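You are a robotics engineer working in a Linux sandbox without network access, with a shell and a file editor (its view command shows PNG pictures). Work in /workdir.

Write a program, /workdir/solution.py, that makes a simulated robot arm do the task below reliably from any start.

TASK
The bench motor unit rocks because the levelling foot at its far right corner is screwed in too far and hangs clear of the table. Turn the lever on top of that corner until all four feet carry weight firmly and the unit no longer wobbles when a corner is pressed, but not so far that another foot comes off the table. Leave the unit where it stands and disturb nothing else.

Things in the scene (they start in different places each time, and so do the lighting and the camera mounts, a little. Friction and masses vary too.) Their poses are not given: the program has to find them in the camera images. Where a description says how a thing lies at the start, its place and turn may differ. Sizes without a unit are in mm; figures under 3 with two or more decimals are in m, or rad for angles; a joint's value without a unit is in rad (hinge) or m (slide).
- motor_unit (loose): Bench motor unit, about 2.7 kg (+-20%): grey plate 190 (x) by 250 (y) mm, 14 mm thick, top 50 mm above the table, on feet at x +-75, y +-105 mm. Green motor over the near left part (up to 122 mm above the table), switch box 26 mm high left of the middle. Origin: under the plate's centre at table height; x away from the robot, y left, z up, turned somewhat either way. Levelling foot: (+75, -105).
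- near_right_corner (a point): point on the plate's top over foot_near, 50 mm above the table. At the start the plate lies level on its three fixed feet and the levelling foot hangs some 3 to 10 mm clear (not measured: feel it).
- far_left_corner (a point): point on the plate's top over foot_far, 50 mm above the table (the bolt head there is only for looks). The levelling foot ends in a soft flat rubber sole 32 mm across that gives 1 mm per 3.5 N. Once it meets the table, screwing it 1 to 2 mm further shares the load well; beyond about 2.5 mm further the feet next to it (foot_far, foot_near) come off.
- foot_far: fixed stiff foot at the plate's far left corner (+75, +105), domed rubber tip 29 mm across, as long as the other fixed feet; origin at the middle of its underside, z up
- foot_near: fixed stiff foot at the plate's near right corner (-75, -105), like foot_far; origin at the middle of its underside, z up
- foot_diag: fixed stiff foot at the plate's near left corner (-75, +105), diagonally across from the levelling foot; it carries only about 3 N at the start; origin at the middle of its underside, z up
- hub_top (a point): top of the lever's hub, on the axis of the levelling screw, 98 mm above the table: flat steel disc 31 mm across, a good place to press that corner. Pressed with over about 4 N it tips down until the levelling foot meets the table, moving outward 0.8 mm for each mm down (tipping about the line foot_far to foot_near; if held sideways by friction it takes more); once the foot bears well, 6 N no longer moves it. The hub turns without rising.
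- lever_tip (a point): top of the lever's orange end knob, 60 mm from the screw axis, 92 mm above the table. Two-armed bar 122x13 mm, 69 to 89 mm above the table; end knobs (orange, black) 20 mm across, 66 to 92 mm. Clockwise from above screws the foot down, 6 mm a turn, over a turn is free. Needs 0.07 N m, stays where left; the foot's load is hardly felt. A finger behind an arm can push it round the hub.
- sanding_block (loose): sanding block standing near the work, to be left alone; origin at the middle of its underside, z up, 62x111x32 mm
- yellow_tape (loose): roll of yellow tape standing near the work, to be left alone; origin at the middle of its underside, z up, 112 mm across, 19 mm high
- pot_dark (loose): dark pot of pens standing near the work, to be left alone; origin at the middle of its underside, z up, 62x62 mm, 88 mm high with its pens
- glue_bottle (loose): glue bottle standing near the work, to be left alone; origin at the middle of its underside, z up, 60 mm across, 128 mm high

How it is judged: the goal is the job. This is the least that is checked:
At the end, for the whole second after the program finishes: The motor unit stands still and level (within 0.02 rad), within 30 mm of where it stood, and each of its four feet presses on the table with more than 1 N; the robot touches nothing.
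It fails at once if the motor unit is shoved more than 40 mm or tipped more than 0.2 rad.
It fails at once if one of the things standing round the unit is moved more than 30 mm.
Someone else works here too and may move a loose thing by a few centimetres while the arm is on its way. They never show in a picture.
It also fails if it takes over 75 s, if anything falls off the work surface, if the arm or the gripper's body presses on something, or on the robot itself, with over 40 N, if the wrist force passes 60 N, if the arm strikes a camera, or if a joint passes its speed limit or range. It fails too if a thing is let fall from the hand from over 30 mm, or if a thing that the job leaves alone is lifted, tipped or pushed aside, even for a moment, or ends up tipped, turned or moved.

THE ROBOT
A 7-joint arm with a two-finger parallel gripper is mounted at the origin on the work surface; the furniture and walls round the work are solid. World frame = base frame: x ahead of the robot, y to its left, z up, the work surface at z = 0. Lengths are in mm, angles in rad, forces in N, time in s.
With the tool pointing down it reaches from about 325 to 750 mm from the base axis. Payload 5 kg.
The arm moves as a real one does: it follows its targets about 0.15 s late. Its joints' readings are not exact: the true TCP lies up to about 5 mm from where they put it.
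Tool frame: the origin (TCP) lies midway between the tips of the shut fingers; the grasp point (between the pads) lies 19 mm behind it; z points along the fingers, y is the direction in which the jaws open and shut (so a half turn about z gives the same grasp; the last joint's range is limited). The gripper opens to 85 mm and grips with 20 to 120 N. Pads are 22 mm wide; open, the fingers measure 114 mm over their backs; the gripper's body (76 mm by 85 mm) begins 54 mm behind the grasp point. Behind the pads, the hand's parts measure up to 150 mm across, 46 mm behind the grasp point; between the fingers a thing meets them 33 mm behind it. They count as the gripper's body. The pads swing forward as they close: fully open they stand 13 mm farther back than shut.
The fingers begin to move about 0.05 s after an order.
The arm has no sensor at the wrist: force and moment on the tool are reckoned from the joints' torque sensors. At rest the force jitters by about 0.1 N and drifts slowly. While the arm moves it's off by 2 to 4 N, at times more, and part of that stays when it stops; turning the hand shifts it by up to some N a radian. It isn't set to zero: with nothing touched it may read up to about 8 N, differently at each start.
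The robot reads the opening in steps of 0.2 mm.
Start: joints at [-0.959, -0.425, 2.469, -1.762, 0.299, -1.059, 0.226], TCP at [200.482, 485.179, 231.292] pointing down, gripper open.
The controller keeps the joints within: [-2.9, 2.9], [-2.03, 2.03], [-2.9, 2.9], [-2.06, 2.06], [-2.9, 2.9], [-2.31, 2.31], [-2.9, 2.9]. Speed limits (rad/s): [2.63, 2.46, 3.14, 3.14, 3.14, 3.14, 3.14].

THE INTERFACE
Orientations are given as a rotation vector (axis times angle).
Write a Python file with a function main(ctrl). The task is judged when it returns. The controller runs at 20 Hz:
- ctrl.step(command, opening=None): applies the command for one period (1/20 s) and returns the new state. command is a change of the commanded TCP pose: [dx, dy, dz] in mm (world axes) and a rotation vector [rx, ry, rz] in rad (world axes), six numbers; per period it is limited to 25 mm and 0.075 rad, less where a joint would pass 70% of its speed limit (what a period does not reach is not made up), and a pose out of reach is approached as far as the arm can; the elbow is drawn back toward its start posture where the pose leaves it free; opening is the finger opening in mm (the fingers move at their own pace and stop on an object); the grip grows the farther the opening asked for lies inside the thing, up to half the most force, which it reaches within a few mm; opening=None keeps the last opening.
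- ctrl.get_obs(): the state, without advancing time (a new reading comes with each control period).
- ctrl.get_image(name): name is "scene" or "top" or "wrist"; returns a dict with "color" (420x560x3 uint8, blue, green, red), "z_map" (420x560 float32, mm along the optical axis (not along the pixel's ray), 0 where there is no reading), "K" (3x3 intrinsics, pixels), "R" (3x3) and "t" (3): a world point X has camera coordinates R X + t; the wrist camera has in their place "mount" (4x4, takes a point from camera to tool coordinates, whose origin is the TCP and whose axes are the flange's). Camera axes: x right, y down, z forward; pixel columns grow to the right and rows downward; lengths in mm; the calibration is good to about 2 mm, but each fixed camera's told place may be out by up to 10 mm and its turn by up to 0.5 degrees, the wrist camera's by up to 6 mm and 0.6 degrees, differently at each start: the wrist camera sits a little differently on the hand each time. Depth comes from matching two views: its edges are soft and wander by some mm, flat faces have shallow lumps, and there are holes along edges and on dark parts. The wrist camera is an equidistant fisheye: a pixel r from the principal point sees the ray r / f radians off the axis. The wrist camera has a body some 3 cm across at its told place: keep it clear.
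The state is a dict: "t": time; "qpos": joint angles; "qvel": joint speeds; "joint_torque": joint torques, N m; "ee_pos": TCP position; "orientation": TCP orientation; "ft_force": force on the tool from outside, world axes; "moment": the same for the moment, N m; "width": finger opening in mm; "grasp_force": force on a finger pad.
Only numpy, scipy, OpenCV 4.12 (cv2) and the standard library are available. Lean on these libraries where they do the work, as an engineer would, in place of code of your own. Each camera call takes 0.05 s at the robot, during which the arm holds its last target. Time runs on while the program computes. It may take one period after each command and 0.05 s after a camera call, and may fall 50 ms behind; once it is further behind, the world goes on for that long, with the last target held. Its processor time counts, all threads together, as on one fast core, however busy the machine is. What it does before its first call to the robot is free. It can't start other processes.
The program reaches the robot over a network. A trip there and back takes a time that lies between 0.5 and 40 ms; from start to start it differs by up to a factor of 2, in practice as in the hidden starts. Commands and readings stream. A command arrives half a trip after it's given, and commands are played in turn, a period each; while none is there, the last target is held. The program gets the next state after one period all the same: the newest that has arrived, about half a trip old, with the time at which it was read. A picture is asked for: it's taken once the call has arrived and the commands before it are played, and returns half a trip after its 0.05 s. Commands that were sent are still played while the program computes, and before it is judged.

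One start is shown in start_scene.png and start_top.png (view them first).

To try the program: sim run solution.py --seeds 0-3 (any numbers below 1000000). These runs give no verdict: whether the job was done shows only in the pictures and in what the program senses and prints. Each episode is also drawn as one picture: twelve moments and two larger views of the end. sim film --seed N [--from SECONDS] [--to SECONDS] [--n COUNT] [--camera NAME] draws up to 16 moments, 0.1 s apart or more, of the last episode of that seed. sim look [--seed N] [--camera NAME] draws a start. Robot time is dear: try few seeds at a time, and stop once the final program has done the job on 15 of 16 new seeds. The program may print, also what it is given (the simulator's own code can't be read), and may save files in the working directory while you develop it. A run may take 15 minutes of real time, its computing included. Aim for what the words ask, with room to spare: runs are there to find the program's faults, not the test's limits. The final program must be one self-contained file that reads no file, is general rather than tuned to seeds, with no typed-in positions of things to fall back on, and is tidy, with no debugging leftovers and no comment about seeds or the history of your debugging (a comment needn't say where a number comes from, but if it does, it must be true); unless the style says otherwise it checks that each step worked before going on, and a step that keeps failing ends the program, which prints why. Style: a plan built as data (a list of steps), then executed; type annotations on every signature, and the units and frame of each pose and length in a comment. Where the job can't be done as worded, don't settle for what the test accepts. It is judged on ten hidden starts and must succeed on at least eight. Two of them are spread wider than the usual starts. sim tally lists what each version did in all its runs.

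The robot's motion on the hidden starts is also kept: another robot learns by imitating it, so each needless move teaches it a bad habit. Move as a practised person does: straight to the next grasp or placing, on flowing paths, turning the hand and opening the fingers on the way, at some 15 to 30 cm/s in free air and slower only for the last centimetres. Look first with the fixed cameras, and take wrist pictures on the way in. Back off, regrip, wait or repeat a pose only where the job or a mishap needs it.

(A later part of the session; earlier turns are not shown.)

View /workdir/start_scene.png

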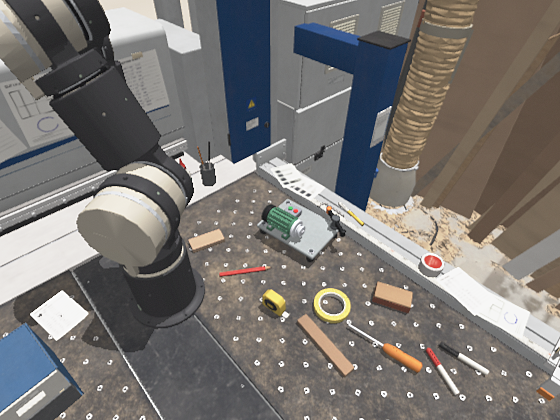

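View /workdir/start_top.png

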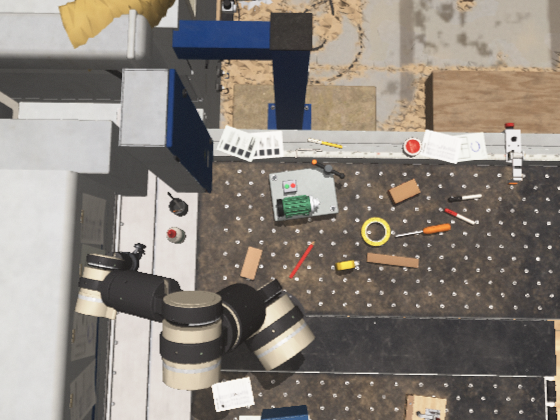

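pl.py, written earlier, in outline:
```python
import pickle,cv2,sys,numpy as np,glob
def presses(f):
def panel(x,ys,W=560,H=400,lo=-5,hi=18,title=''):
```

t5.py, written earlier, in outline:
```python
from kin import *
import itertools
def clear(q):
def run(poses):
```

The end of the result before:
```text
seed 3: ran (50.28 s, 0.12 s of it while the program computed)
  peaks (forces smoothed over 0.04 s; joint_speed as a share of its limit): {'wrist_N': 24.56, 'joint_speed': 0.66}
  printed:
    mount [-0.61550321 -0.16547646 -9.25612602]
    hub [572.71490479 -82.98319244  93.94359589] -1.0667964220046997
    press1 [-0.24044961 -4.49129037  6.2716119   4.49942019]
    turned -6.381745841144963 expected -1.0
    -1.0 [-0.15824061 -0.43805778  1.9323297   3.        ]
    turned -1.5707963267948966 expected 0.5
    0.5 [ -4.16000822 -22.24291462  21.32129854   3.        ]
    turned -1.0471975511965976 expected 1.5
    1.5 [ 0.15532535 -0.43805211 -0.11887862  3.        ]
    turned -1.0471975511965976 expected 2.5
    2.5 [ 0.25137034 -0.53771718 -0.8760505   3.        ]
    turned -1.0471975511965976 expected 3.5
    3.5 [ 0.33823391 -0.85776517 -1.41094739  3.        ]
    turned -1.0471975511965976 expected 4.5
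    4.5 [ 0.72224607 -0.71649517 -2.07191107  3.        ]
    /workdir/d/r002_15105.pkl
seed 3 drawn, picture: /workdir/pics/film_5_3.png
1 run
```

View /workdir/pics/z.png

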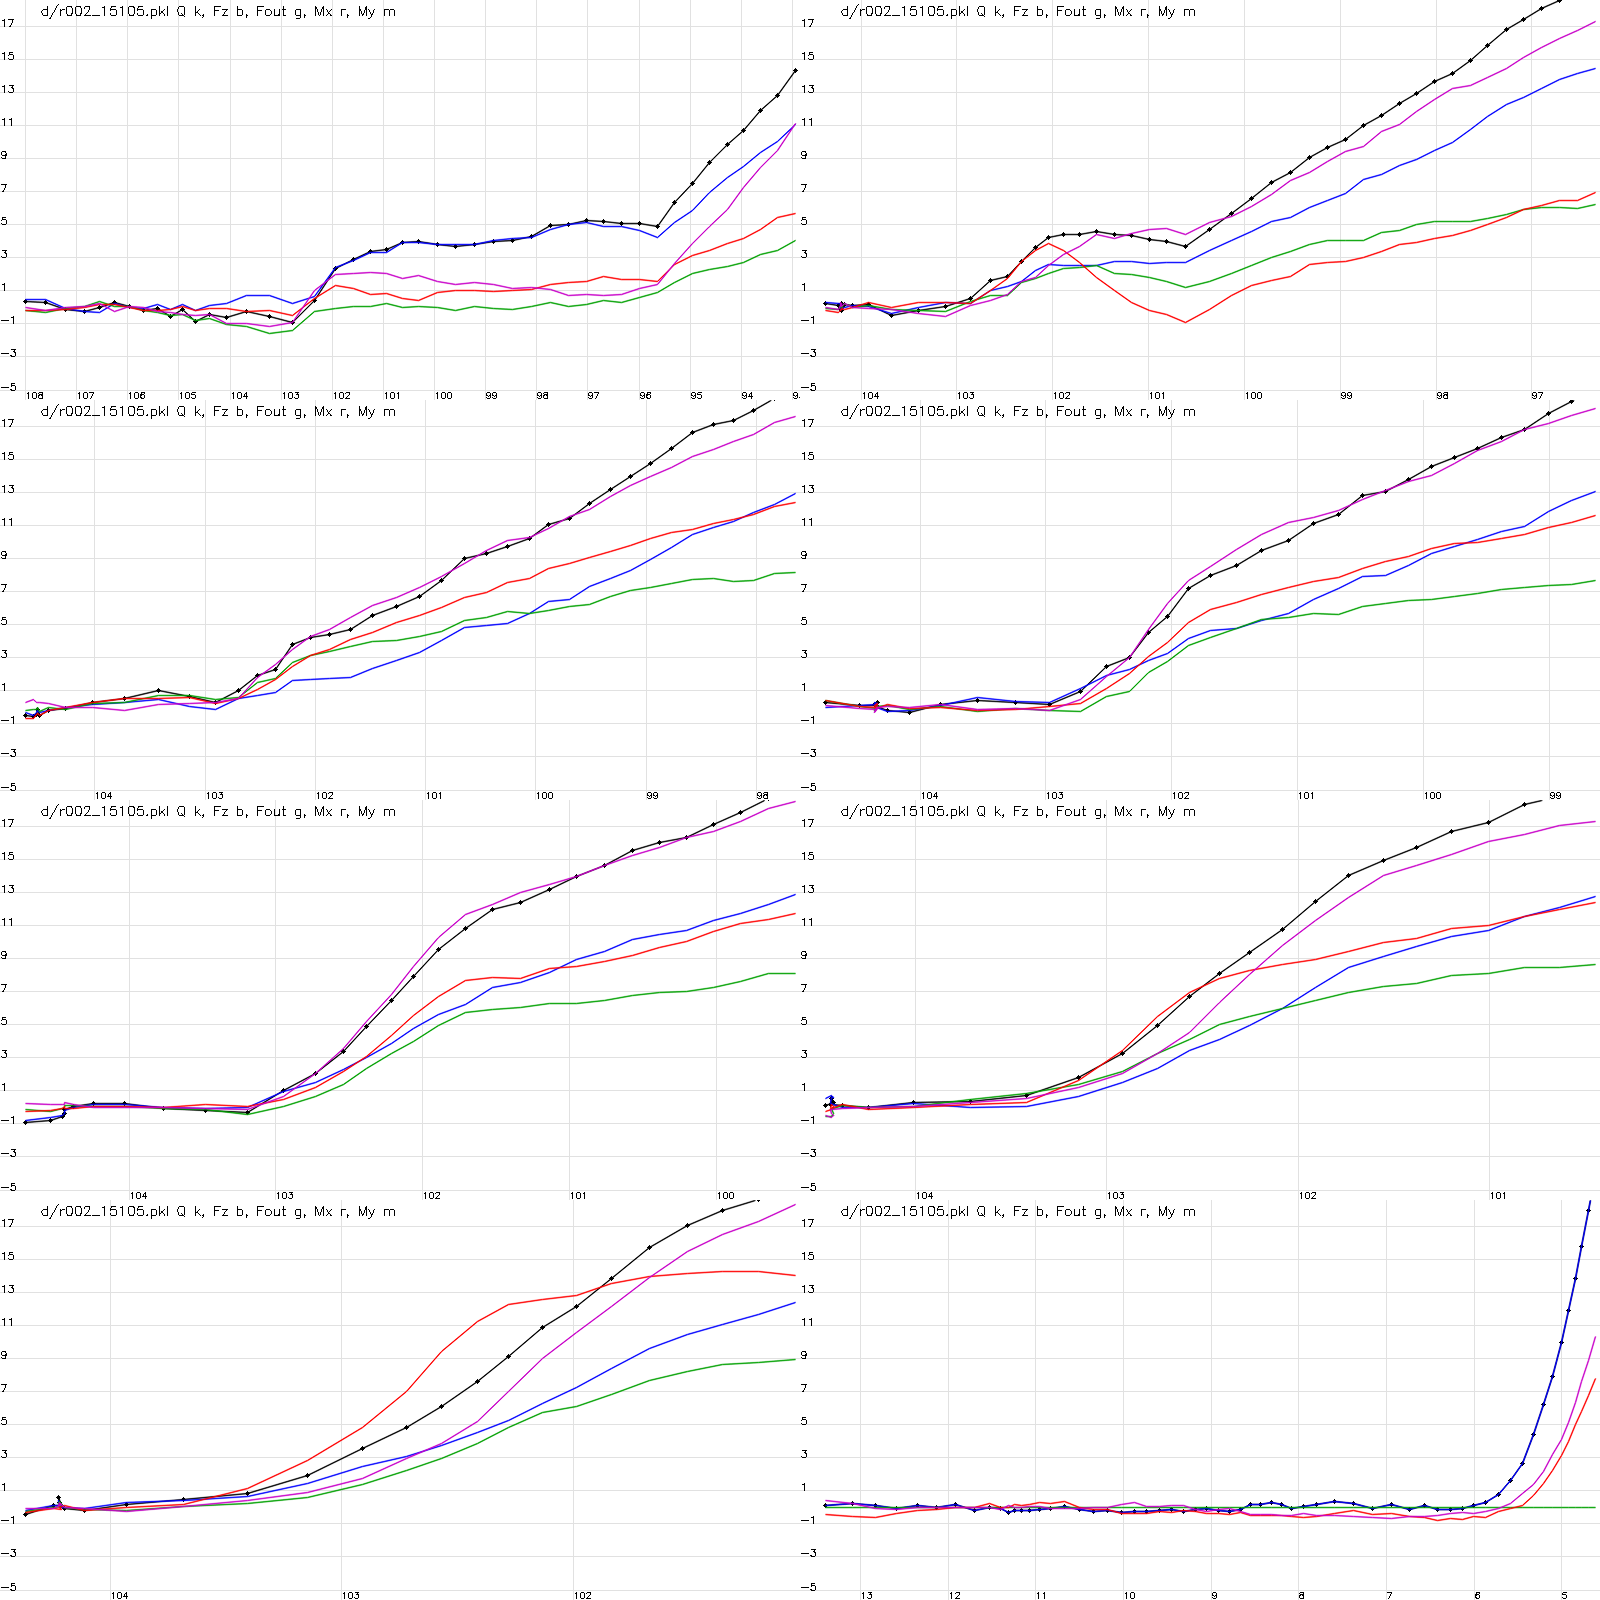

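```bash
cd /workdir; cat > t10.py <<'E'
import pickle,glob,numpy as np,cv2,solution as S
from scipy.spatial.transform import Rotation as R
from pl import *
np.set_printoptions(precision=2,suppress=True,linewidth=200)
ims=[]
for f in sorted(glob.glob('d/r00[012]*')):
    D=pickle.load(open(f,'rb'));print(f);hub=None
    for n,i,o in D['im']:
        if n!='wrist':continue
        m=i['mount'];T=S.camera_points(i,True)@m[:3,:3].T+m[:3,3]
        if hub is None:e=S.mount_error(T)
        W=(T-e)@R.from_rotvec(o['orientation']).as_matrix().T+o['ee_pos']
        if hub is None:hub,l=S.fit_lever(W,o['ee_pos'])
        P=W[(np.abs(W[...,2]-hub[2]+7)<5)&(np.linalg.norm(W[...,:2]-hub[:2],axis=2)<75)&(np.linalg.norm(W[...,:2]-hub[:2],axis=2)>45)&(T[...,2]>3)]
        d=(P[:,0]-hub[0])+1j*(P[:,1]-hub[1])
        try:h=S.fit_lever(W,o['ee_pos'])
        except Exception:h=None
        print(np.angle((d**2).sum())/2,h,S.mount_error(T) if o['ee_pos'][2]>110 else '')
        if 'r002' in f and len(ims)<3:ims.append(cv2.resize(i['color'][180:360,140:380],None,fx=2.3,fy=2.3))
    for c in presses(f):
        print(' contact',[ (o['ee_pos']+R.from_rotvec(o['orientation']).apply(S.PAD_CORNER)-hub) for _,o in (c[10],c[len(c)*2//3],c[-1])])
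sheet(ims)
E
python3 t10.py
```

View /workdir/pics/z.png

```text
d/r000_645.pkl
0.8702328887814136 (array([571.4 ,   4.65,  94.22]), 0.8703238368034363) [-3.55 -4.23 -6.87]
-1.1175967370300772 (array([569.45,   5.69,  97.89]), -1.1182760000228882) [-3.5  -4.35 -6.76]
 contact [array([-9.15,  5.41, 11.24]), array([-3.71,  4.08,  1.95]), array([ 0.64,  2.36, -3.95])]
 contact [array([-3.73,  3.88,  4.82]), array([-2.  ,  3.19,  4.08]), array([-0.84,  2.86,  2.42])]
d/r001_2260.pkl
-0.11166132809341275 (array([ 567.43, -276.08,   95.42]), -0.11060081422328949) [-5.44  0.34 -5.36]
-1.5215523077586144 (array([ 566.54, -273.88,   98.69]), -1.5246275663375854) [-5.35  0.35 -5.49]
 contact [array([-7.84,  9.19, 11.08]), array([-4.5 ,  6.68,  3.8 ]), array([-1.55,  3.95, -1.07])]
 contact [array([-2.58,  3.88,  6.8 ]), array([-2.07,  4.04,  3.43]), array([-1.2 ,  3.19,  1.96])]
d/r002_15105.pkl
-1.0670580009621067 (array([572.71, -82.98,  93.94]), -1.0667964220046997) [-0.62 -0.17 -9.26]
-1.030609296767012 (array([572.79, -81.89,  93.95]), -1.0182828903198242) 
0.5672983451276802 (array([572.98, -82.2 ,  94.03]), 0.4949589669704437) 
-0.8129394248881937 (array([572.87, -81.81,  93.94]), -0.6908888220787048) 
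1.413107724774171 (array([572.86, -81.8 ,  94.35]), 1.4123183488845825) 
0.5795426261946378 (array([572.88, -82.09,  94.74]), 0.4655432105064392) 
-0.9215585427331687 (array([572.73, -81.91,  94.86]), -0.49594488739967346) 
-0.3790527698113899 None 
 contact [array([-7.04,  7.1 ,  7.31]), array([-2.52,  4.31,  0.12]), array([ 0.62,  2.25, -4.67])]
 contact [array([-3.14,  4.51,  5.5 ]), array([-0.36,  2.88,  1.51]), array([ 1.4 ,  1.7 , -1.28])]
 contact [array([-3.14,  4.69,  5.52]), array([-1.17,  3.37,  2.44]), array([0.35, 2.39, 0.02])]
 contact [array([-3.14,  4.61,  5.63]), array([-1.68,  3.68,  3.05]), array([-0.39,  2.85,  1.01])]
 contact [array([-3.17,  4.65,  5.58]), array([-2.16,  4.02,  3.7 ]), array([-0.98,  3.25,  1.83])]
 contact [array([-3.2 ,  4.3 ,  5.53]), array([-2.54,  3.99,  4.29]), array([-1.65,  3.43,  2.82])]
 contact [array([-3.14,  4.58,  5.53]), array([-2.6 ,  4.11,  4.51]), array([-1.85,  3.9 ,  3.41])]
 contact [array([ -21.45, -126.47,  -86.31]), array([ -21.32, -126.64,  -90.46]), array([ -21.27, -126.7 ,  -92.99])]
```

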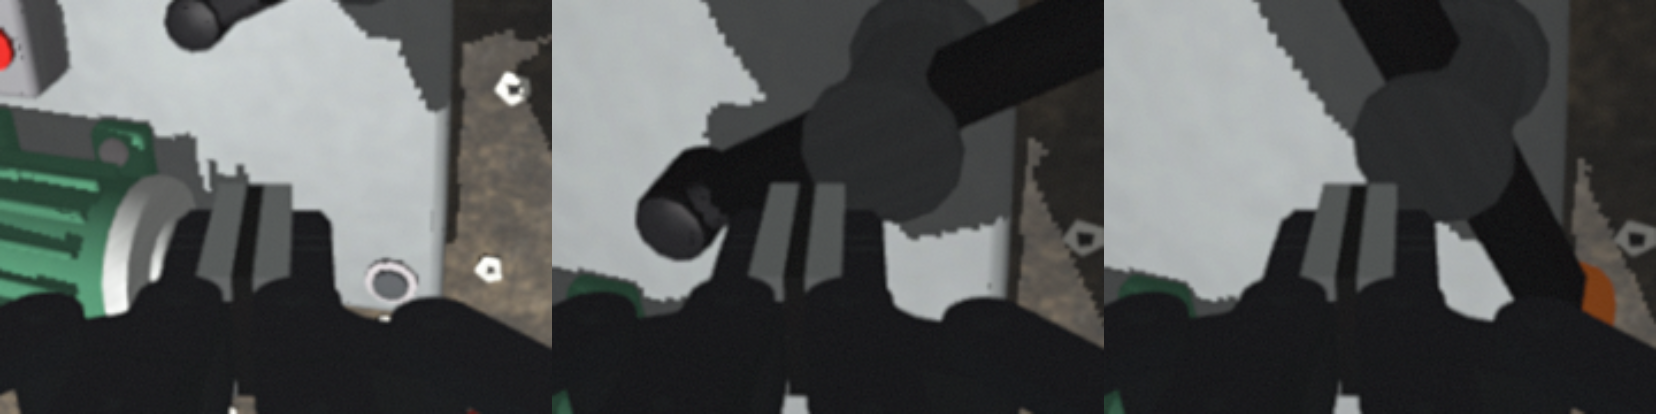

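```bash
cd /workdir; cat > solution.py <<'E'
"""Level the bench motor unit by screwing its hanging foot down.

The shut fingers press the lever's hub to feel how far the foot hangs clear,
push the lever round by the matching angle, and press again to check the load.

Lengths are in mm, angles in rad, forces in N, times in s. Poses are in the world
(robot base) frame unless a comment names the unit frame or the tool frame.
"""
from dataclasses import dataclass, field
from typing import Any, Callable, Optional, Union

import cv2
import numpy as np
from scipy.optimize import least_squares
from scipy.spatial.transform import Rotation

# The motor unit: mm, unit frame (origin on the table under the plate's centre).
PLATE_HALF = np.array([95.0, 125.0])
SCREW_AXIS = np.array([75.0, -105.0])
HUB_TOP = 98.0
HUB_RADIUS = 15.5
BAR_HALF_WIDTH = 6.5
OUTWARD = np.array([0.814, -0.581])  # unit vector from the line the unit tips about to the screw
HUB_ARM = 122.0                      # from that line to the screw axis
SOLE_ARM = HUB_ARM + 16.0            # from that line to the sole's rim, which lands first
PITCH = 6.0                          # mm the foot goes down per clockwise turn
SOLE_STIFFNESS = 3.5                 # N/mm

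# Preload: mm the foot is screwed beyond meeting the table (negative: it hangs clear).
PRELOAD_GOAL = 1.5
PRELOAD_TOLERANCE = 0.5
PRELOAD_SURPRISE = 1.5  # a miss this large means the lever did not go where it was pushed

# The hand leans right and outward. That keeps the wrist housing, which reaches 165 mm to
# the hand's left, off the cabinet hanging left of the work, and puts one pad corner lowest.
LEANING = Rotation.from_rotvec([0.26, 0.175, 0.0]) * Rotation.from_rotvec([np.pi, 0.0, 0.0])
WRIST = np.array([0.0, 0.0, -373.0])       # mm, tool frame
EASY_REACH = 640.0                         # mm from the base axis to the wrist
PAD_CORNER = np.array([11.0, 7.0, 0.0])    # mm, tool frame: the lowest corner
PAD_EDGE = np.array([11.0, 0.0, -4.0])     # mm, tool frame: the tips' edge as the camera sees it
FINGER_HALF = np.array([11.0, 11.0])       # mm, tool x and y: shut fingers at the bar's height
FINGER_MIDDLE = np.array([0.0, 0.0, -9.0])  # mm, tool frame: their middle at that height
LOOK_BACK = np.array([-20.0, 0.0, 0.0])    # mm, tool frame: keeps the fingers off the lever's image
LOOK_HEIGHT = 90.0                         # mm of the TCP above the hub for the wrist picture
# Bezier handles (mm, world) of the way in: drawn toward the base to round the
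# cabinet, and raised so that the elbow does not fold to its limit meanwhile.
SWING_HANDLES = np.array([[285.0, 300.0, 410.0], [305.0, -20.0, 420.0]])

UP = np.array([0.0, 0.0, 1.0])
PERIOD = 0.05         # s
FREE_SPEED = 280.0    # mm/s
FOLDED_SPEED = 210.0  # mm/s, while the shoulder passes upright and has to turn fast
NEAR_SPEED = 150.0    # mm/s
SWEEP_SPEED = 130.0   # mm/s
RELEASE_SPEED = 35.0  # mm/s, while the tipped unit settles back under the finger
GAUGE_SPEED = 7.0     # mm/s downward, feeling the gap
CHECK_SPEED = 4.5     # mm/s downward, feeling the preload
ACCELERATION = 500.0  # mm/s^2
TAPER = 3.5           # mm/s allowed per mm left to go before a press
RUN_IN = 6.0          # mm of free travel at pressing speed, to zero the force reading on
SWEEP_RADIUS = 44.0   # mm from the screw axis to the fingers
SWEEP_DEPTH = 18.0    # mm of the TCP below the hub's top
PRESS_FORCE = 14.0    # N along the hub's line of travel
BUMP_FORCE = 30.0     # N


class StepFailed(Exception):
    """A step did not achieve what it is for."""


def turn2(angle: float) -> np.ndarray:
    """2x2 matrix turning counter-clockwise by angle (rad)."""
    return np.array([[np.cos(angle), -np.sin(angle)], [np.sin(angle), np.cos(angle)]])


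def bezier(a: np.ndarray, b: np.ndarray, c: np.ndarray, d: np.ndarray) -> np.ndarray:
    """Points (mm, world) of the cubic curve from a to d with handles b and c."""
    u = np.linspace(0.0, 1.0, 100)[:, None]
    return (1 - u) ** 3 * a + 3 * u * (1 - u) ** 2 * b + 3 * u * u * (1 - u) * c + u ** 3 * d


# ---------------------------------------------------------------- moving

Leg = tuple[np.ndarray, Union[float, np.ndarray]]  # TCP points (mm, world), top speed (mm/s)


class Arm:
    """Streams smooth paths to the controller, with the fingers shut."""

    def __init__(self, ctrl: Any) -> None:
        self.ctrl = ctrl
        self.state = ctrl.get_obs()
        self.rest_force = np.array(self.state["ft_force"])  # N, world axes, nothing touched
        self.target = np.array(self.state["ee_pos"])        # mm, world: commanded TCP
        self.turn = Rotation.from_rotvec(self.state["orientation"])  # commanded tool frame

    def step(self, point: np.ndarray, turn: Optional[Rotation] = None, guard: bool = True) -> None:
        """Command the TCP to point (mm, world), and the tool frame to turn, for one period."""
        turn = self.turn if turn is None else turn
        command = np.r_[point - self.target, (turn * self.turn.inv()).as_rotvec()]
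        self.state = self.ctrl.step(command, 0.0)
        self.target, self.turn = np.array(point), turn
        force = np.linalg.norm(self.state["ft_force"] - self.rest_force)
        if guard and force > BUMP_FORCE:
            raise StepFailed(f"{force:.0f} N on the hand at {np.round(self.state['ee_pos'])} mm")

    def follow(self, legs: list[Leg], end_speed: float = 0.0,
               turn: Optional[Rotation] = None, guard: bool = True) -> None:
        """Run through the legs without stopping, bringing the tool frame to turn on the way.
        With an end_speed (mm/s) the pace tapers to it, so that the arm does not overshoot."""
        path = np.vstack([points for points, _ in legs])
        limit = np.concatenate([np.broadcast_to(speed, len(points)) for points, speed in legs])
        gaps = np.maximum(np.linalg.norm(np.diff(path, axis=0), axis=1), 1e-6)
        along = np.r_[0.0, np.cumsum(gaps)]
        limit[0], limit[-1] = 0.0, end_speed
        if end_speed > 0:
            limit = np.minimum(limit, end_speed + TAPER * (along[-1] - along))
        ramp = 2 * ACCELERATION * along
        speeding = np.minimum.accumulate(limit ** 2 - ramp) + ramp
        braking = np.minimum.accumulate((limit ** 2 + ramp)[::-1])[::-1] - ramp
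        speeds = np.sqrt(np.maximum(np.minimum(speeding, braking), 1e-6))
        times = np.r_[0.0, np.cumsum(2 * gaps / (speeds[1:] + speeds[:-1]))]

        first = self.turn
        swing = np.zeros(3) if turn is None else (turn * first.inv()).as_rotvec()
        for t in np.linspace(0.0, times[-1], int(np.ceil(times[-1] / PERIOD)) + 1)[1:]:
            s = np.interp(t, times, along)
            u = s / along[-1]
            point = np.array([np.interp(s, along, axis) for axis in path.T])
            self.step(point, Rotation.from_rotvec(swing * u * u * (3 - 2 * u)) * first, guard)

    def settle(self) -> None:
        """Wait for the arm and adopt the pose it reached: motion cut short is not made up."""
        for _ in range(14):
            self.step(self.target)
        self.target = np.array(self.state["ee_pos"])
        self.turn = Rotation.from_rotvec(self.state["orientation"])


def attitude_for(hub: np.ndarray) -> Rotation:
    """The leaning tool frame, turned clockwise as far as keeps the wrist within easy
    reach with the TCP at hub (mm, world)."""
    for angle in np.arange(0.0, -1.7, -0.05):
        attitude = Rotation.from_rotvec(angle * UP) * LEANING
        if np.linalg.norm((hub + attitude.apply(WRIST))[:2]) < EASY_REACH:
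            break
    return attitude


@dataclass
class Job:
    """What is known about the unit so far."""

    arm: Arm
    attitude: Rotation = field(default_factory=Rotation.identity)     # tool frame while working
    hub: np.ndarray = field(default_factory=lambda: np.zeros(3))      # mm, world: the hub's top
    outward: np.ndarray = field(default_factory=lambda: np.zeros(2))  # OUTWARD in world axes
    lever: float = 0.0                     # rad, world: direction of either arm of the lever
    preload: float = 0.0                   # mm
    tipping_force: Optional[float] = None  # N on the hub that tips the unit, the foot clear

    @property
    def press_line(self) -> np.ndarray:
        """The hub's travel (mm, world axes) per mm that it is pressed down."""
        return np.r_[self.outward * HUB_TOP / HUB_ARM, -1.0]

    def press_point(self, depth: float) -> np.ndarray:
        """TCP (mm, world) with the pad corner depth mm down the hub's line of travel."""
        return self.hub + depth * self.press_line - self.attitude.apply(PAD_CORNER)

    def look_point(self, height: float = LOOK_HEIGHT) -> np.ndarray:
        """TCP (mm, world), about height mm over the hub, from which the whole lever is seen."""
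        return self.hub + self.attitude.apply(LOOK_BACK) + height * UP

    def ring_point(self, bearing: Union[float, np.ndarray], height: float) -> np.ndarray:
        """TCP (mm, world) on the sweep circle at bearing (rad, world), height mm over the hub."""
        centre = self.hub - self.attitude.apply(FINGER_MIDDLE) * [1, 1, 0] + height * UP
        return centre + SWEEP_RADIUS * np.stack(
            [np.cos(bearing), np.sin(bearing), np.zeros_like(bearing)], axis=-1)

    def release(self) -> Leg:
        """Back up the hub's line of travel until the finger is 2 mm clear of it."""
        return np.linspace(self.arm.target, self.press_point(-2.0), 30), RELEASE_SPEED


# ---------------------------------------------------------------- seeing

def camera_points(image: dict, fisheye: bool) -> np.ndarray:
    """Each pixel's point (mm, camera frame); NaN where there is no depth."""
    depth = np.where(image["z_map"] > 0, image["z_map"], np.nan).astype(np.float32)
    k = np.asarray(image["K"], np.float32)
    rows, cols = np.indices(depth.shape, dtype=np.float32)
    x, y = (cols - k[0, 2]) / k[0, 0], (rows - k[1, 2]) / k[1, 1]
    spread = depth
    if fisheye:
        angle = np.maximum(np.hypot(x, y), 1e-6)
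        spread = depth * np.tan(angle) / angle
    return np.dstack([x * spread, y * spread, depth])


def fit_plate(image: dict) -> tuple[np.ndarray, float]:
    """The plate's centre (mm, world x y) and turn (rad) in a fixed camera's picture."""
    world = (camera_points(image, fisheye=False) - image["t"]) @ image["R"]
    hsv = cv2.cvtColor(image["color"], cv2.COLOR_BGR2HSV)
    green = cv2.inRange(hsv, (55, 60, 20), (95, 255, 255)) > 0
    green &= (world[..., 2] > 60) & (world[..., 2] < 150)
    closed = cv2.morphologyEx(green.astype(np.uint8), cv2.MORPH_CLOSE, np.ones((3, 3)))
    count, labels, stats, _ = cv2.connectedComponentsWithStats(closed)
    areas = stats[1:, cv2.CC_STAT_AREA]
    if count < 2 or areas.max() < 80:
        raise StepFailed("no green motor in view")
    motor = np.median(world[green & (labels == 1 + np.argmax(areas))], axis=0)

    # Slide the plate's outline over a grid of raised (+1) and low (-1) points round the motor.
    cell, half = 4.0, 280.0  # mm
    near = world[np.abs(world[..., :2] - motor[:2]).max(axis=2) < half - cell]
    height = near[:, 2] - np.median(near[np.abs(near[:, 2]) < 25, 2])
    corner = motor[:2] - half
    grid = np.zeros((int(2 * half / cell),) * 2, np.float32)
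    raised = np.where((height > 36) & (height < 140), 1, -1)
    np.add.at(grid, tuple(((near[:, :2] - corner) / cell).astype(int).T), raised)
    offsets = np.moveaxis(np.mgrid[-45:46, -45:46], 0, -1) * cell
    fits = []
    for yaw in np.arange(-0.75, 0.76, 0.03):
        outside = (np.abs(offsets @ turn2(yaw)) - PLATE_HALF).max(axis=2)
        outline = (np.clip(-outside / cell, -1, 1) * (outside < 20)).astype(np.float32)
        score = cv2.filter2D(grid, -1, outline, borderType=cv2.BORDER_CONSTANT)
        _, best, _, (col, row) = cv2.minMaxLoc(score)
        fits.append((best / cv2.norm(outline, cv2.NORM_L1), yaw, row, col))
    quality, yaw, row, col = max(fits)
    if quality < 0.5 * np.abs(grid).mean():
        raise StepFailed("nothing of the plate's shape round the motor")
    return corner + (np.array([row, col]) + 0.5) * cell, float(yaw)


def mount_error(tool: np.ndarray) -> np.ndarray:
    """How far (mm, tool frame) a picture of tool-frame points shows the shut fingertips
    from where they are, which is how far the wrist camera's told place is out."""
    pads = tool[(np.abs(tool - (PAD_EDGE - [0, 0, 6])) < [12, 25, 20]).all(axis=2)]
    if len(pads) < 200:
        raise StepFailed("the fingertips are not in the wrist picture")
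    face = pads[np.abs(pads[:, 0] - np.percentile(pads[:, 0], 75)) < 1.0]
    middle = np.percentile(face[:, 1], [3, 97]).mean()
    return np.array([np.median(face[:, 0]), middle, np.percentile(face[:, 2], 99)]) - PAD_EDGE


def fit_lever(world: np.ndarray, guess: np.ndarray) -> tuple[np.ndarray, float]:
    """The hub's top (mm, world) and the lever's direction (rad, world) in a picture of
    world points: a thin bar with a disc on top, near guess (mm, world)."""
    near = np.abs(world[..., :2] - guess[:2]).max(axis=2) < 170
    band = near & (np.abs(world[..., 2] - (HUB_TOP - 4)) < 16)
    band = cv2.morphologyEx(band.astype(np.uint8), cv2.MORPH_OPEN, np.ones((3, 3)))
    _, labels, stats, _ = cv2.connectedComponentsWithStats(band)
    for label in 1 + np.flatnonzero(stats[1:, cv2.CC_STAT_AREA] > 400):
        points = world[labels == label].astype(np.float32)
        plan_view = np.ascontiguousarray(points[:, :2])
        disc = points[np.abs(points[:, 2] - np.percentile(points[:, 2], 92)) < 2.5]
        disc = disc[np.linalg.norm(disc[:, :2] - np.median(disc[:, :2], axis=0), axis=1) < 22]
        if len(disc) < 150:
            continue
        radii = 2 * np.sqrt(np.linalg.eigvalsh(np.cov(disc[:, :2].T)))
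        width, length = sorted(cv2.minAreaRect(plan_view)[1])
        if np.abs(radii - HUB_RADIUS).max() < 3.5 and width < 48 and 80 < length < 160:
            dx, dy = cv2.fitLine(plan_view, cv2.DIST_L2, 0, 0.01, 0.01)[:2, 0]
            return disc.mean(axis=0).astype(float), float(np.arctan2(dy, dx))
    raise StepFailed("no lever in the wrist picture")


# ---------------------------------------------------------------- feeling

def press(job: Job, speed: float) -> tuple[np.ndarray, np.ndarray]:
    """Press the hub at speed (mm/s) until the foot bears hard. Returns the pad corner's
    places (mm, world axes, from the hub's top) and the resisting forces (N). These are
    taken along the hub's travel, where the finger's friction does not count."""
    arm = job.arm
    places, forces = [], []
    for depth in np.arange(-RUN_IN, 21.0, speed * PERIOD)[1:]:
        arm.step(job.press_point(depth))
        corner = arm.state["ee_pos"] + Rotation.from_rotvec(arm.state["orientation"]).apply(PAD_CORNER)
        places.append(corner - job.hub)
        forces.append(-arm.state["ft_force"] @ job.press_line)
        if len(forces) > 12 and forces[-1] - np.median(forces[3:10]) > PRESS_FORCE:
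            return np.array(places[3:]), np.array(forces[3:]) - np.median(forces[3:10])
    raise StepFailed("the finger met no firm hub")


def press_curve(travel: np.ndarray, arm: float, preload: float, tipping: float,
                stiff: float, soft: float) -> np.ndarray:
    """Force (N) at travel (mm) past first touch, pressing arm mm from the tipping line.
    It rises at stiff N/mm until the unit tips, stays level while the foot is clear, and
    then rises at soft N/mm as the sole gives."""
    ratio = arm / SOLE_ARM
    knee = tipping + SOLE_STIFFNESS * max(preload, 0.0) / ratio
    landing = knee / stiff + max(-preload, 0.0) * ratio
    return np.clip(stiff * travel, 0.0, knee + soft * np.maximum(travel - landing, 0.0))


def feel(job: Job, speed: float) -> None:
    """Press the hub at speed (mm/s) and read the preload and the hub's height off the curve."""
    places, forces = press(job, speed)
    depths = -places[:, 2]
    usual_tipping, tipping_spread = (3.5, 1.0) if job.tipping_force is None else (job.tipping_force, 0.05)

    def offset(touch: float) -> np.ndarray:
        """Where (mm, world x y, from the screw axis) the finger is at depth touch (mm)."""
        return places[np.argmin(np.abs(depths - touch)), :2]

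    def misfit(values: np.ndarray, arm: float) -> np.ndarray:
        """Errors of the curve (N), then the pulls toward the usual tipping force and slopes."""
        zero, touch, preload, tipping, stiff, soft = values
        errors = zero + press_curve(depths - touch, arm, preload, tipping, stiff, soft) - forces
        weights = np.clip((depths - touch + 4.0) / 2.0, 0.3, 1.0)  # the reading drifts
        pulls = [(tipping - usual_tipping) / tipping_spread, (stiff - 8.5) / 2.0, (soft - 3.7) / 0.4]
        return np.r_[errors * weights, 0.5 * np.array(pulls)]

    fits = []
    for touch in (-2.0, 0.0, 2.0):
        arm = HUB_ARM + offset(touch) @ job.outward
        start = [0.0, touch, (3.2 + touch - depths[-1]) * SOLE_ARM / arm, usual_tipping, 8.5, 3.7]
        fits.append(least_squares(misfit, start, args=(arm,), method="lm", max_nfev=80))
    rough = min(fits, key=lambda fit: fit.cost).x
    contact = offset(rough[1])
    fit = least_squares(misfit, rough, args=(HUB_ARM + contact @ job.outward,), method="lm", max_nfev=80)
    _, touch, preload, tipping, _, _ = fit.x
    if abs(touch) > 4.0 or np.linalg.norm(contact) > HUB_RADIUS - 3.0:
        raise StepFailed("the finger did not land on the hub's top")
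    if np.std(fit.fun) > 1.2:
        raise StepFailed("the hub did not give as a tipping unit does")
    job.hub = job.hub - touch * UP
    job.preload, job.tipping_force = float(preload), float(tipping)
    print(f"preload {preload:+.2f} mm (the unit tips at {tipping:.1f} N with the foot clear)")


# ---------------------------------------------------------------- steps

def find_unit(job: Job) -> None:
    """Place the hub roughly from the top camera."""
    centre, yaw = fit_plate(job.arm.ctrl.get_image("top"))
    job.hub = np.r_[centre + turn2(yaw) @ SCREW_AXIS, HUB_TOP]
    job.outward = turn2(yaw) @ OUTWARD
    job.attitude = attitude_for(job.hub)


def swing_in(job: Job) -> None:
    """Bring the hand over the hub, shutting and leaning it on the way."""
    arm = job.arm
    path = bezier(arm.target, *SWING_HANDLES, job.look_point())
    speeds = np.interp(np.linspace(0.0, 1.0, len(path)), [0.3, 0.45], [FOLDED_SPEED, FREE_SPEED])
    arm.follow([(path, speeds)], turn=job.attitude)


def find_lever(job: Job) -> None:
    """Place the hub and the lever exactly from the wrist camera."""
    arm = job.arm
    arm.step(arm.target)
    before = arm.state
    image = arm.ctrl.get_image("wrist")
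    after = arm.ctrl.get_obs()
    place = (before["ee_pos"] + after["ee_pos"]) / 2  # mm, world: the TCP at the exposure
    turn = Rotation.from_rotvec([before["orientation"], after["orientation"]]).mean().as_matrix()
    mount = np.asarray(image["mount"])
    tool = camera_points(image, fisheye=True) @ mount[:3, :3].T + mount[:3, 3]
    job.hub, job.lever = fit_lever((tool - mount_error(tool)) @ turn.T + place, job.hub)
    if np.linalg.norm(after["ee_pos"] - arm.target) > 9.0:
        arm.settle()


def feel_gap(job: Job) -> None:
    """Come down on the hub and tip the unit until the levelling foot bears."""
    arm = job.arm
    start = job.press_point(-RUN_IN)
    path = bezier(arm.target, arm.target - 25 * UP, start - 15 * job.press_line, start)
    arm.follow([(path, NEAR_SPEED)], GAUGE_SPEED, job.attitude)
    feel(job, GAUGE_SPEED)


def turn_lever(job: Job) -> None:
    """Let the unit up, drop the fingers between the lever's arms and push it round."""
    arm = job.arm
    angle = -2 * np.pi * (PRELOAD_GOAL - job.preload) / PITCH  # rad, counter-clockwise
    way = np.copysign(1.0, angle)
    aim = job.lever + angle
    across = job.attitude.inv().apply([-np.sin(aim), np.cos(aim), 0.0])[:2]
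    trail = np.arcsin((BAR_HALF_WIDTH + np.abs(across) @ FINGER_HALF) / SWEEP_RADIUS)
    # The fingers' bearings (rad, world): above the gap, down in it, and at the end.
    above, down, last = job.lever - way * 2.0, job.lever - way * 1.5, aim - way * trail
    ring = job.ring_point

    release = job.release()
    free = release[0][-1]
    out = bezier(free, free + 10 * UP, ring(above, 14.0), ring(above, -2.0))
    drop = bezier(out[-1], ring(above, -12.0), ring(above + way * 0.15, -SWEEP_DEPTH),
                  ring(down, -SWEEP_DEPTH))
    sweep = ring(np.linspace(down, last, 300), -SWEEP_DEPTH)
    arm.follow([release, (out, 100.0), (drop, 100.0), (sweep, SWEEP_SPEED)])
    for _ in range(2):  # the arm lags: let it finish the push
        arm.step(arm.target)
    job.lever = aim


def feel_preload(job: Job) -> None:
    """Lift the fingers from behind the lever onto the hub and press it again."""
    arm = job.arm
    start = job.press_point(-RUN_IN)
    top = np.r_[arm.target[:2], start[2] - 4.0]
    over = bezier(top, top + 12 * UP, start - 9 * job.press_line, start)
    arm.follow([(np.linspace(arm.target, top, 30), 100.0), (over, 100.0)], CHECK_SPEED)
    feel(job, CHECK_SPEED)
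    if abs(job.preload - PRELOAD_GOAL) > PRELOAD_SURPRISE:
        raise StepFailed("the foot did not follow the turn")


def judge_preload(job: Job) -> None:
    """Pass only if the four feet share the weight well."""
    if abs(job.preload - PRELOAD_GOAL) > PRELOAD_TOLERANCE:
        raise StepFailed(f"the preload is {job.preload:.2f} mm, not {PRELOAD_GOAL} mm")


def withdraw(job: Job) -> None:
    """Let go of the hub and lift the hand clear."""
    release = job.release()
    free = release[0][-1]
    job.arm.follow([release, (np.linspace(free, free + 50 * UP, 30), NEAR_SPEED)])


def back_off(job: Job) -> None:
    """After a mishap, rise to where the lever is in view even if the unit has been moved."""
    arm = job.arm
    end = job.look_point(LOOK_HEIGHT + 50.0)
    path = bezier(arm.target, arm.target + 40 * UP, end - 20 * UP, end)
    arm.follow([(path, np.linspace(RELEASE_SPEED, NEAR_SPEED, len(path)))], guard=False)
    arm.settle()


# ---------------------------------------------------------------- plan

@dataclass(frozen=True)
class Step:
    """One step of the plan. If it fails, recover runs and the plan goes on at resume,
    until the step has failed tries times."""

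    name: str
    run: Callable[[Job], None]
    tries: int = 1
    resume: Optional[str] = None
    recover: Optional[Callable[[Job], None]] = None


PLAN = [
    Step("find the unit", find_unit, 3, "find the unit"),
    Step("swing in", swing_in),
    Step("find the lever", find_lever, 3, "find the lever", back_off),
    Step("feel the gap", feel_gap, 3, "find the lever", back_off),
    Step("turn the lever", turn_lever, 2, "find the lever", back_off),
    Step("feel the preload", feel_preload, 3, "find the lever", back_off),
    Step("judge the preload", judge_preload, 4, "turn the lever"),
    Step("withdraw", withdraw),
]


def main(ctrl: Any) -> None:
    """Execute PLAN; a step that keeps failing ends the program."""
    job = Job(Arm(ctrl))
    names = [step.name for step in PLAN]
    failures = dict.fromkeys(names, 0)
    index = 0
    while index < len(PLAN):
        step = PLAN[index]
        try:
            step.run(job)
            index += 1
        except StepFailed as reason:
            print(f"{step.name}: {reason}")
            failures[step.name] += 1
            if failures[step.name] >= step.tries:
                print(f"giving up: could not {step.name}")
                if job.arm.target[2] < job.hub[2] + 30.0:
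                    back_off(job)
                return
            if step.recover is not None:
                step.recover(job)
            index = names.index(step.resume)
    print("done: the unit stands on all four feet")
E
cat > t11.py <<'E'
from t5 import *
import solution as S
class Fake:
    def __init__(s):
        p,R,_,_=fk(q0);s.p=p;s.R=Rot.from_matrix(R);s.P=[];s.mx=0
    def get_obs(s):return dict(ee_pos=s.p,orientation=s.R.as_rotvec(),ft_force=np.zeros(3))
    def step(s,c,o):
        s.p=s.p+c[:3];s.R=Rot.from_rotvec(c[3:])*s.R;s.P.append((s.p,s.R));s.mx=max(s.mx,np.linalg.norm(c[3:]));return s.get_obs()
for hub in ([500,80.],[570,10],[600,90],[573,-83],[500,-150],[567,-276],[610,-380],[520,-380]):
    f=Fake();j=S.Job(S.Arm(f));j.hub=np.r_[hub,98.];j.outward=S.OUTWARD;j.attitude=S.attitude_for(j.hub);S.swing_in(j);n=len(f.P)
    j.arm.follow([(np.linspace(j.arm.target,j.press_point(5),30),30.)]);j.preload=-8;S.turn_lever(j)
    o=run(f.P);Q=np.array([x[0] for x in o]);C=np.array([x[2] for x in o]);V=np.abs(np.diff(Q,axis=0))*20/[2.63,2.46,3.14,3.14,3.14,3.14,3.14]
    print(hub,'T',n/20,'gam',(j.attitude*S.LEANING.inv()).as_rotvec()[2].round(2),'clr',C[:n,0].min(),C[n:,0].min(),'q4',Q[:n,3].min().round(2),Q[n:,3].min().round(2),Q[n:,3].max().round(2),'q3',Q[:,2].max().round(2),'v',V.max(0),V.argmax(0),round(f.mx,3),'q6/7',Q[:,5].min().round(2),Q[:,6].max().round(2))
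E
python3 t11.py
python3 - <<'E'
import pickle,glob,numpy as np
L=pickle.load(open(glob.glob('/workdir/d/r002*')[0],'rb'))['log']
V=np.abs([o['qvel'] for *_,o in L[:70]])/[2.63,2.46,3.14,3.14,3.14,3.14,3.14];print(V.max(0).round(2),V.argmax(0))
E
```

```text
[500, 80.0] T 3.2 gam 0.0 clr 61 52 q4 -1.98 -2.09 -1.76 q3 2.81 v [0.46 0.51 0.58 0.15 0.28 0.17 0.36] [ 49  13  48 196  13  14  13] 0.038 q6/7 -1.53 0.87
[570, 10] T 3.45 gam 0.0 clr 58 112 q4 -1.96 -1.81 -1.43 q3 2.8 v [0.39 0.5  0.54 0.18 0.28 0.17 0.35] [ 50  13  49 202  12  14  13] 0.035 q6/7 -1.55 0.8
[600, 90] T 3.45 gam -0.25 clr 55 48 q4 -1.96 -1.8 -1.42 q3 2.82 v [0.53 0.52 0.67 0.18 0.29 0.17 0.38] [ 49  13  48 201  13  14  13] 0.042 q6/7 -1.51 0.98
[573, -83] T 3.65 gam -0.3 clr 65 210 q4 -1.99 -1.81 -1.43 q3 2.86 v [0.34 0.52 0.51 0.18 0.29 0.18 0.37] [ 55  13  53 164  12  14  13] 0.04 q6/7 -1.53 0.9
[500, -150] T 3.7 gam 0.0 clr 71 261 q4 -1.99 -1.91 -1.55 q3 2.85 v [0.25 0.5  0.41 0.17 0.28 0.18 0.34] [ 35  13  55 166  13  14  13] 0.032 q6/7 -1.59 0.79
[567, -276] T 4.1 gam -1.1 clr 78 389 q4 -2.07 -1.77 -1.4 q3 2.98 v [0.37 0.56 0.54 0.18 0.33 0.19 0.43] [ 63  12  61 175  12  13  13] 0.053 q6/7 -1.49 1.2
[610, -380] T 4.5 gam -1.65 clr 81 451 q4 -2.1 -1.6 -1.16 q3 3.04 v [0.54 0.58 0.68 0.23 0.35 0.19 0.44] [66 12 66 77 12 13 13] 0.058 q6/7 -1.48 1.61
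[520, -380] T 4.35 gam -1.35 clr 85 477 q4 -2.11 -1.74 -1.36 q3 3.04 v [0.35 0.57 0.52 0.19 0.34 0.19 0.43] [68 12 66 74 12 13 13] 0.054 q6/7 -1.5 1.28
[0.36 0.66 0.43 0.17 0.35 0.21 0.38] [20 16 50 58 15 16 15]
```

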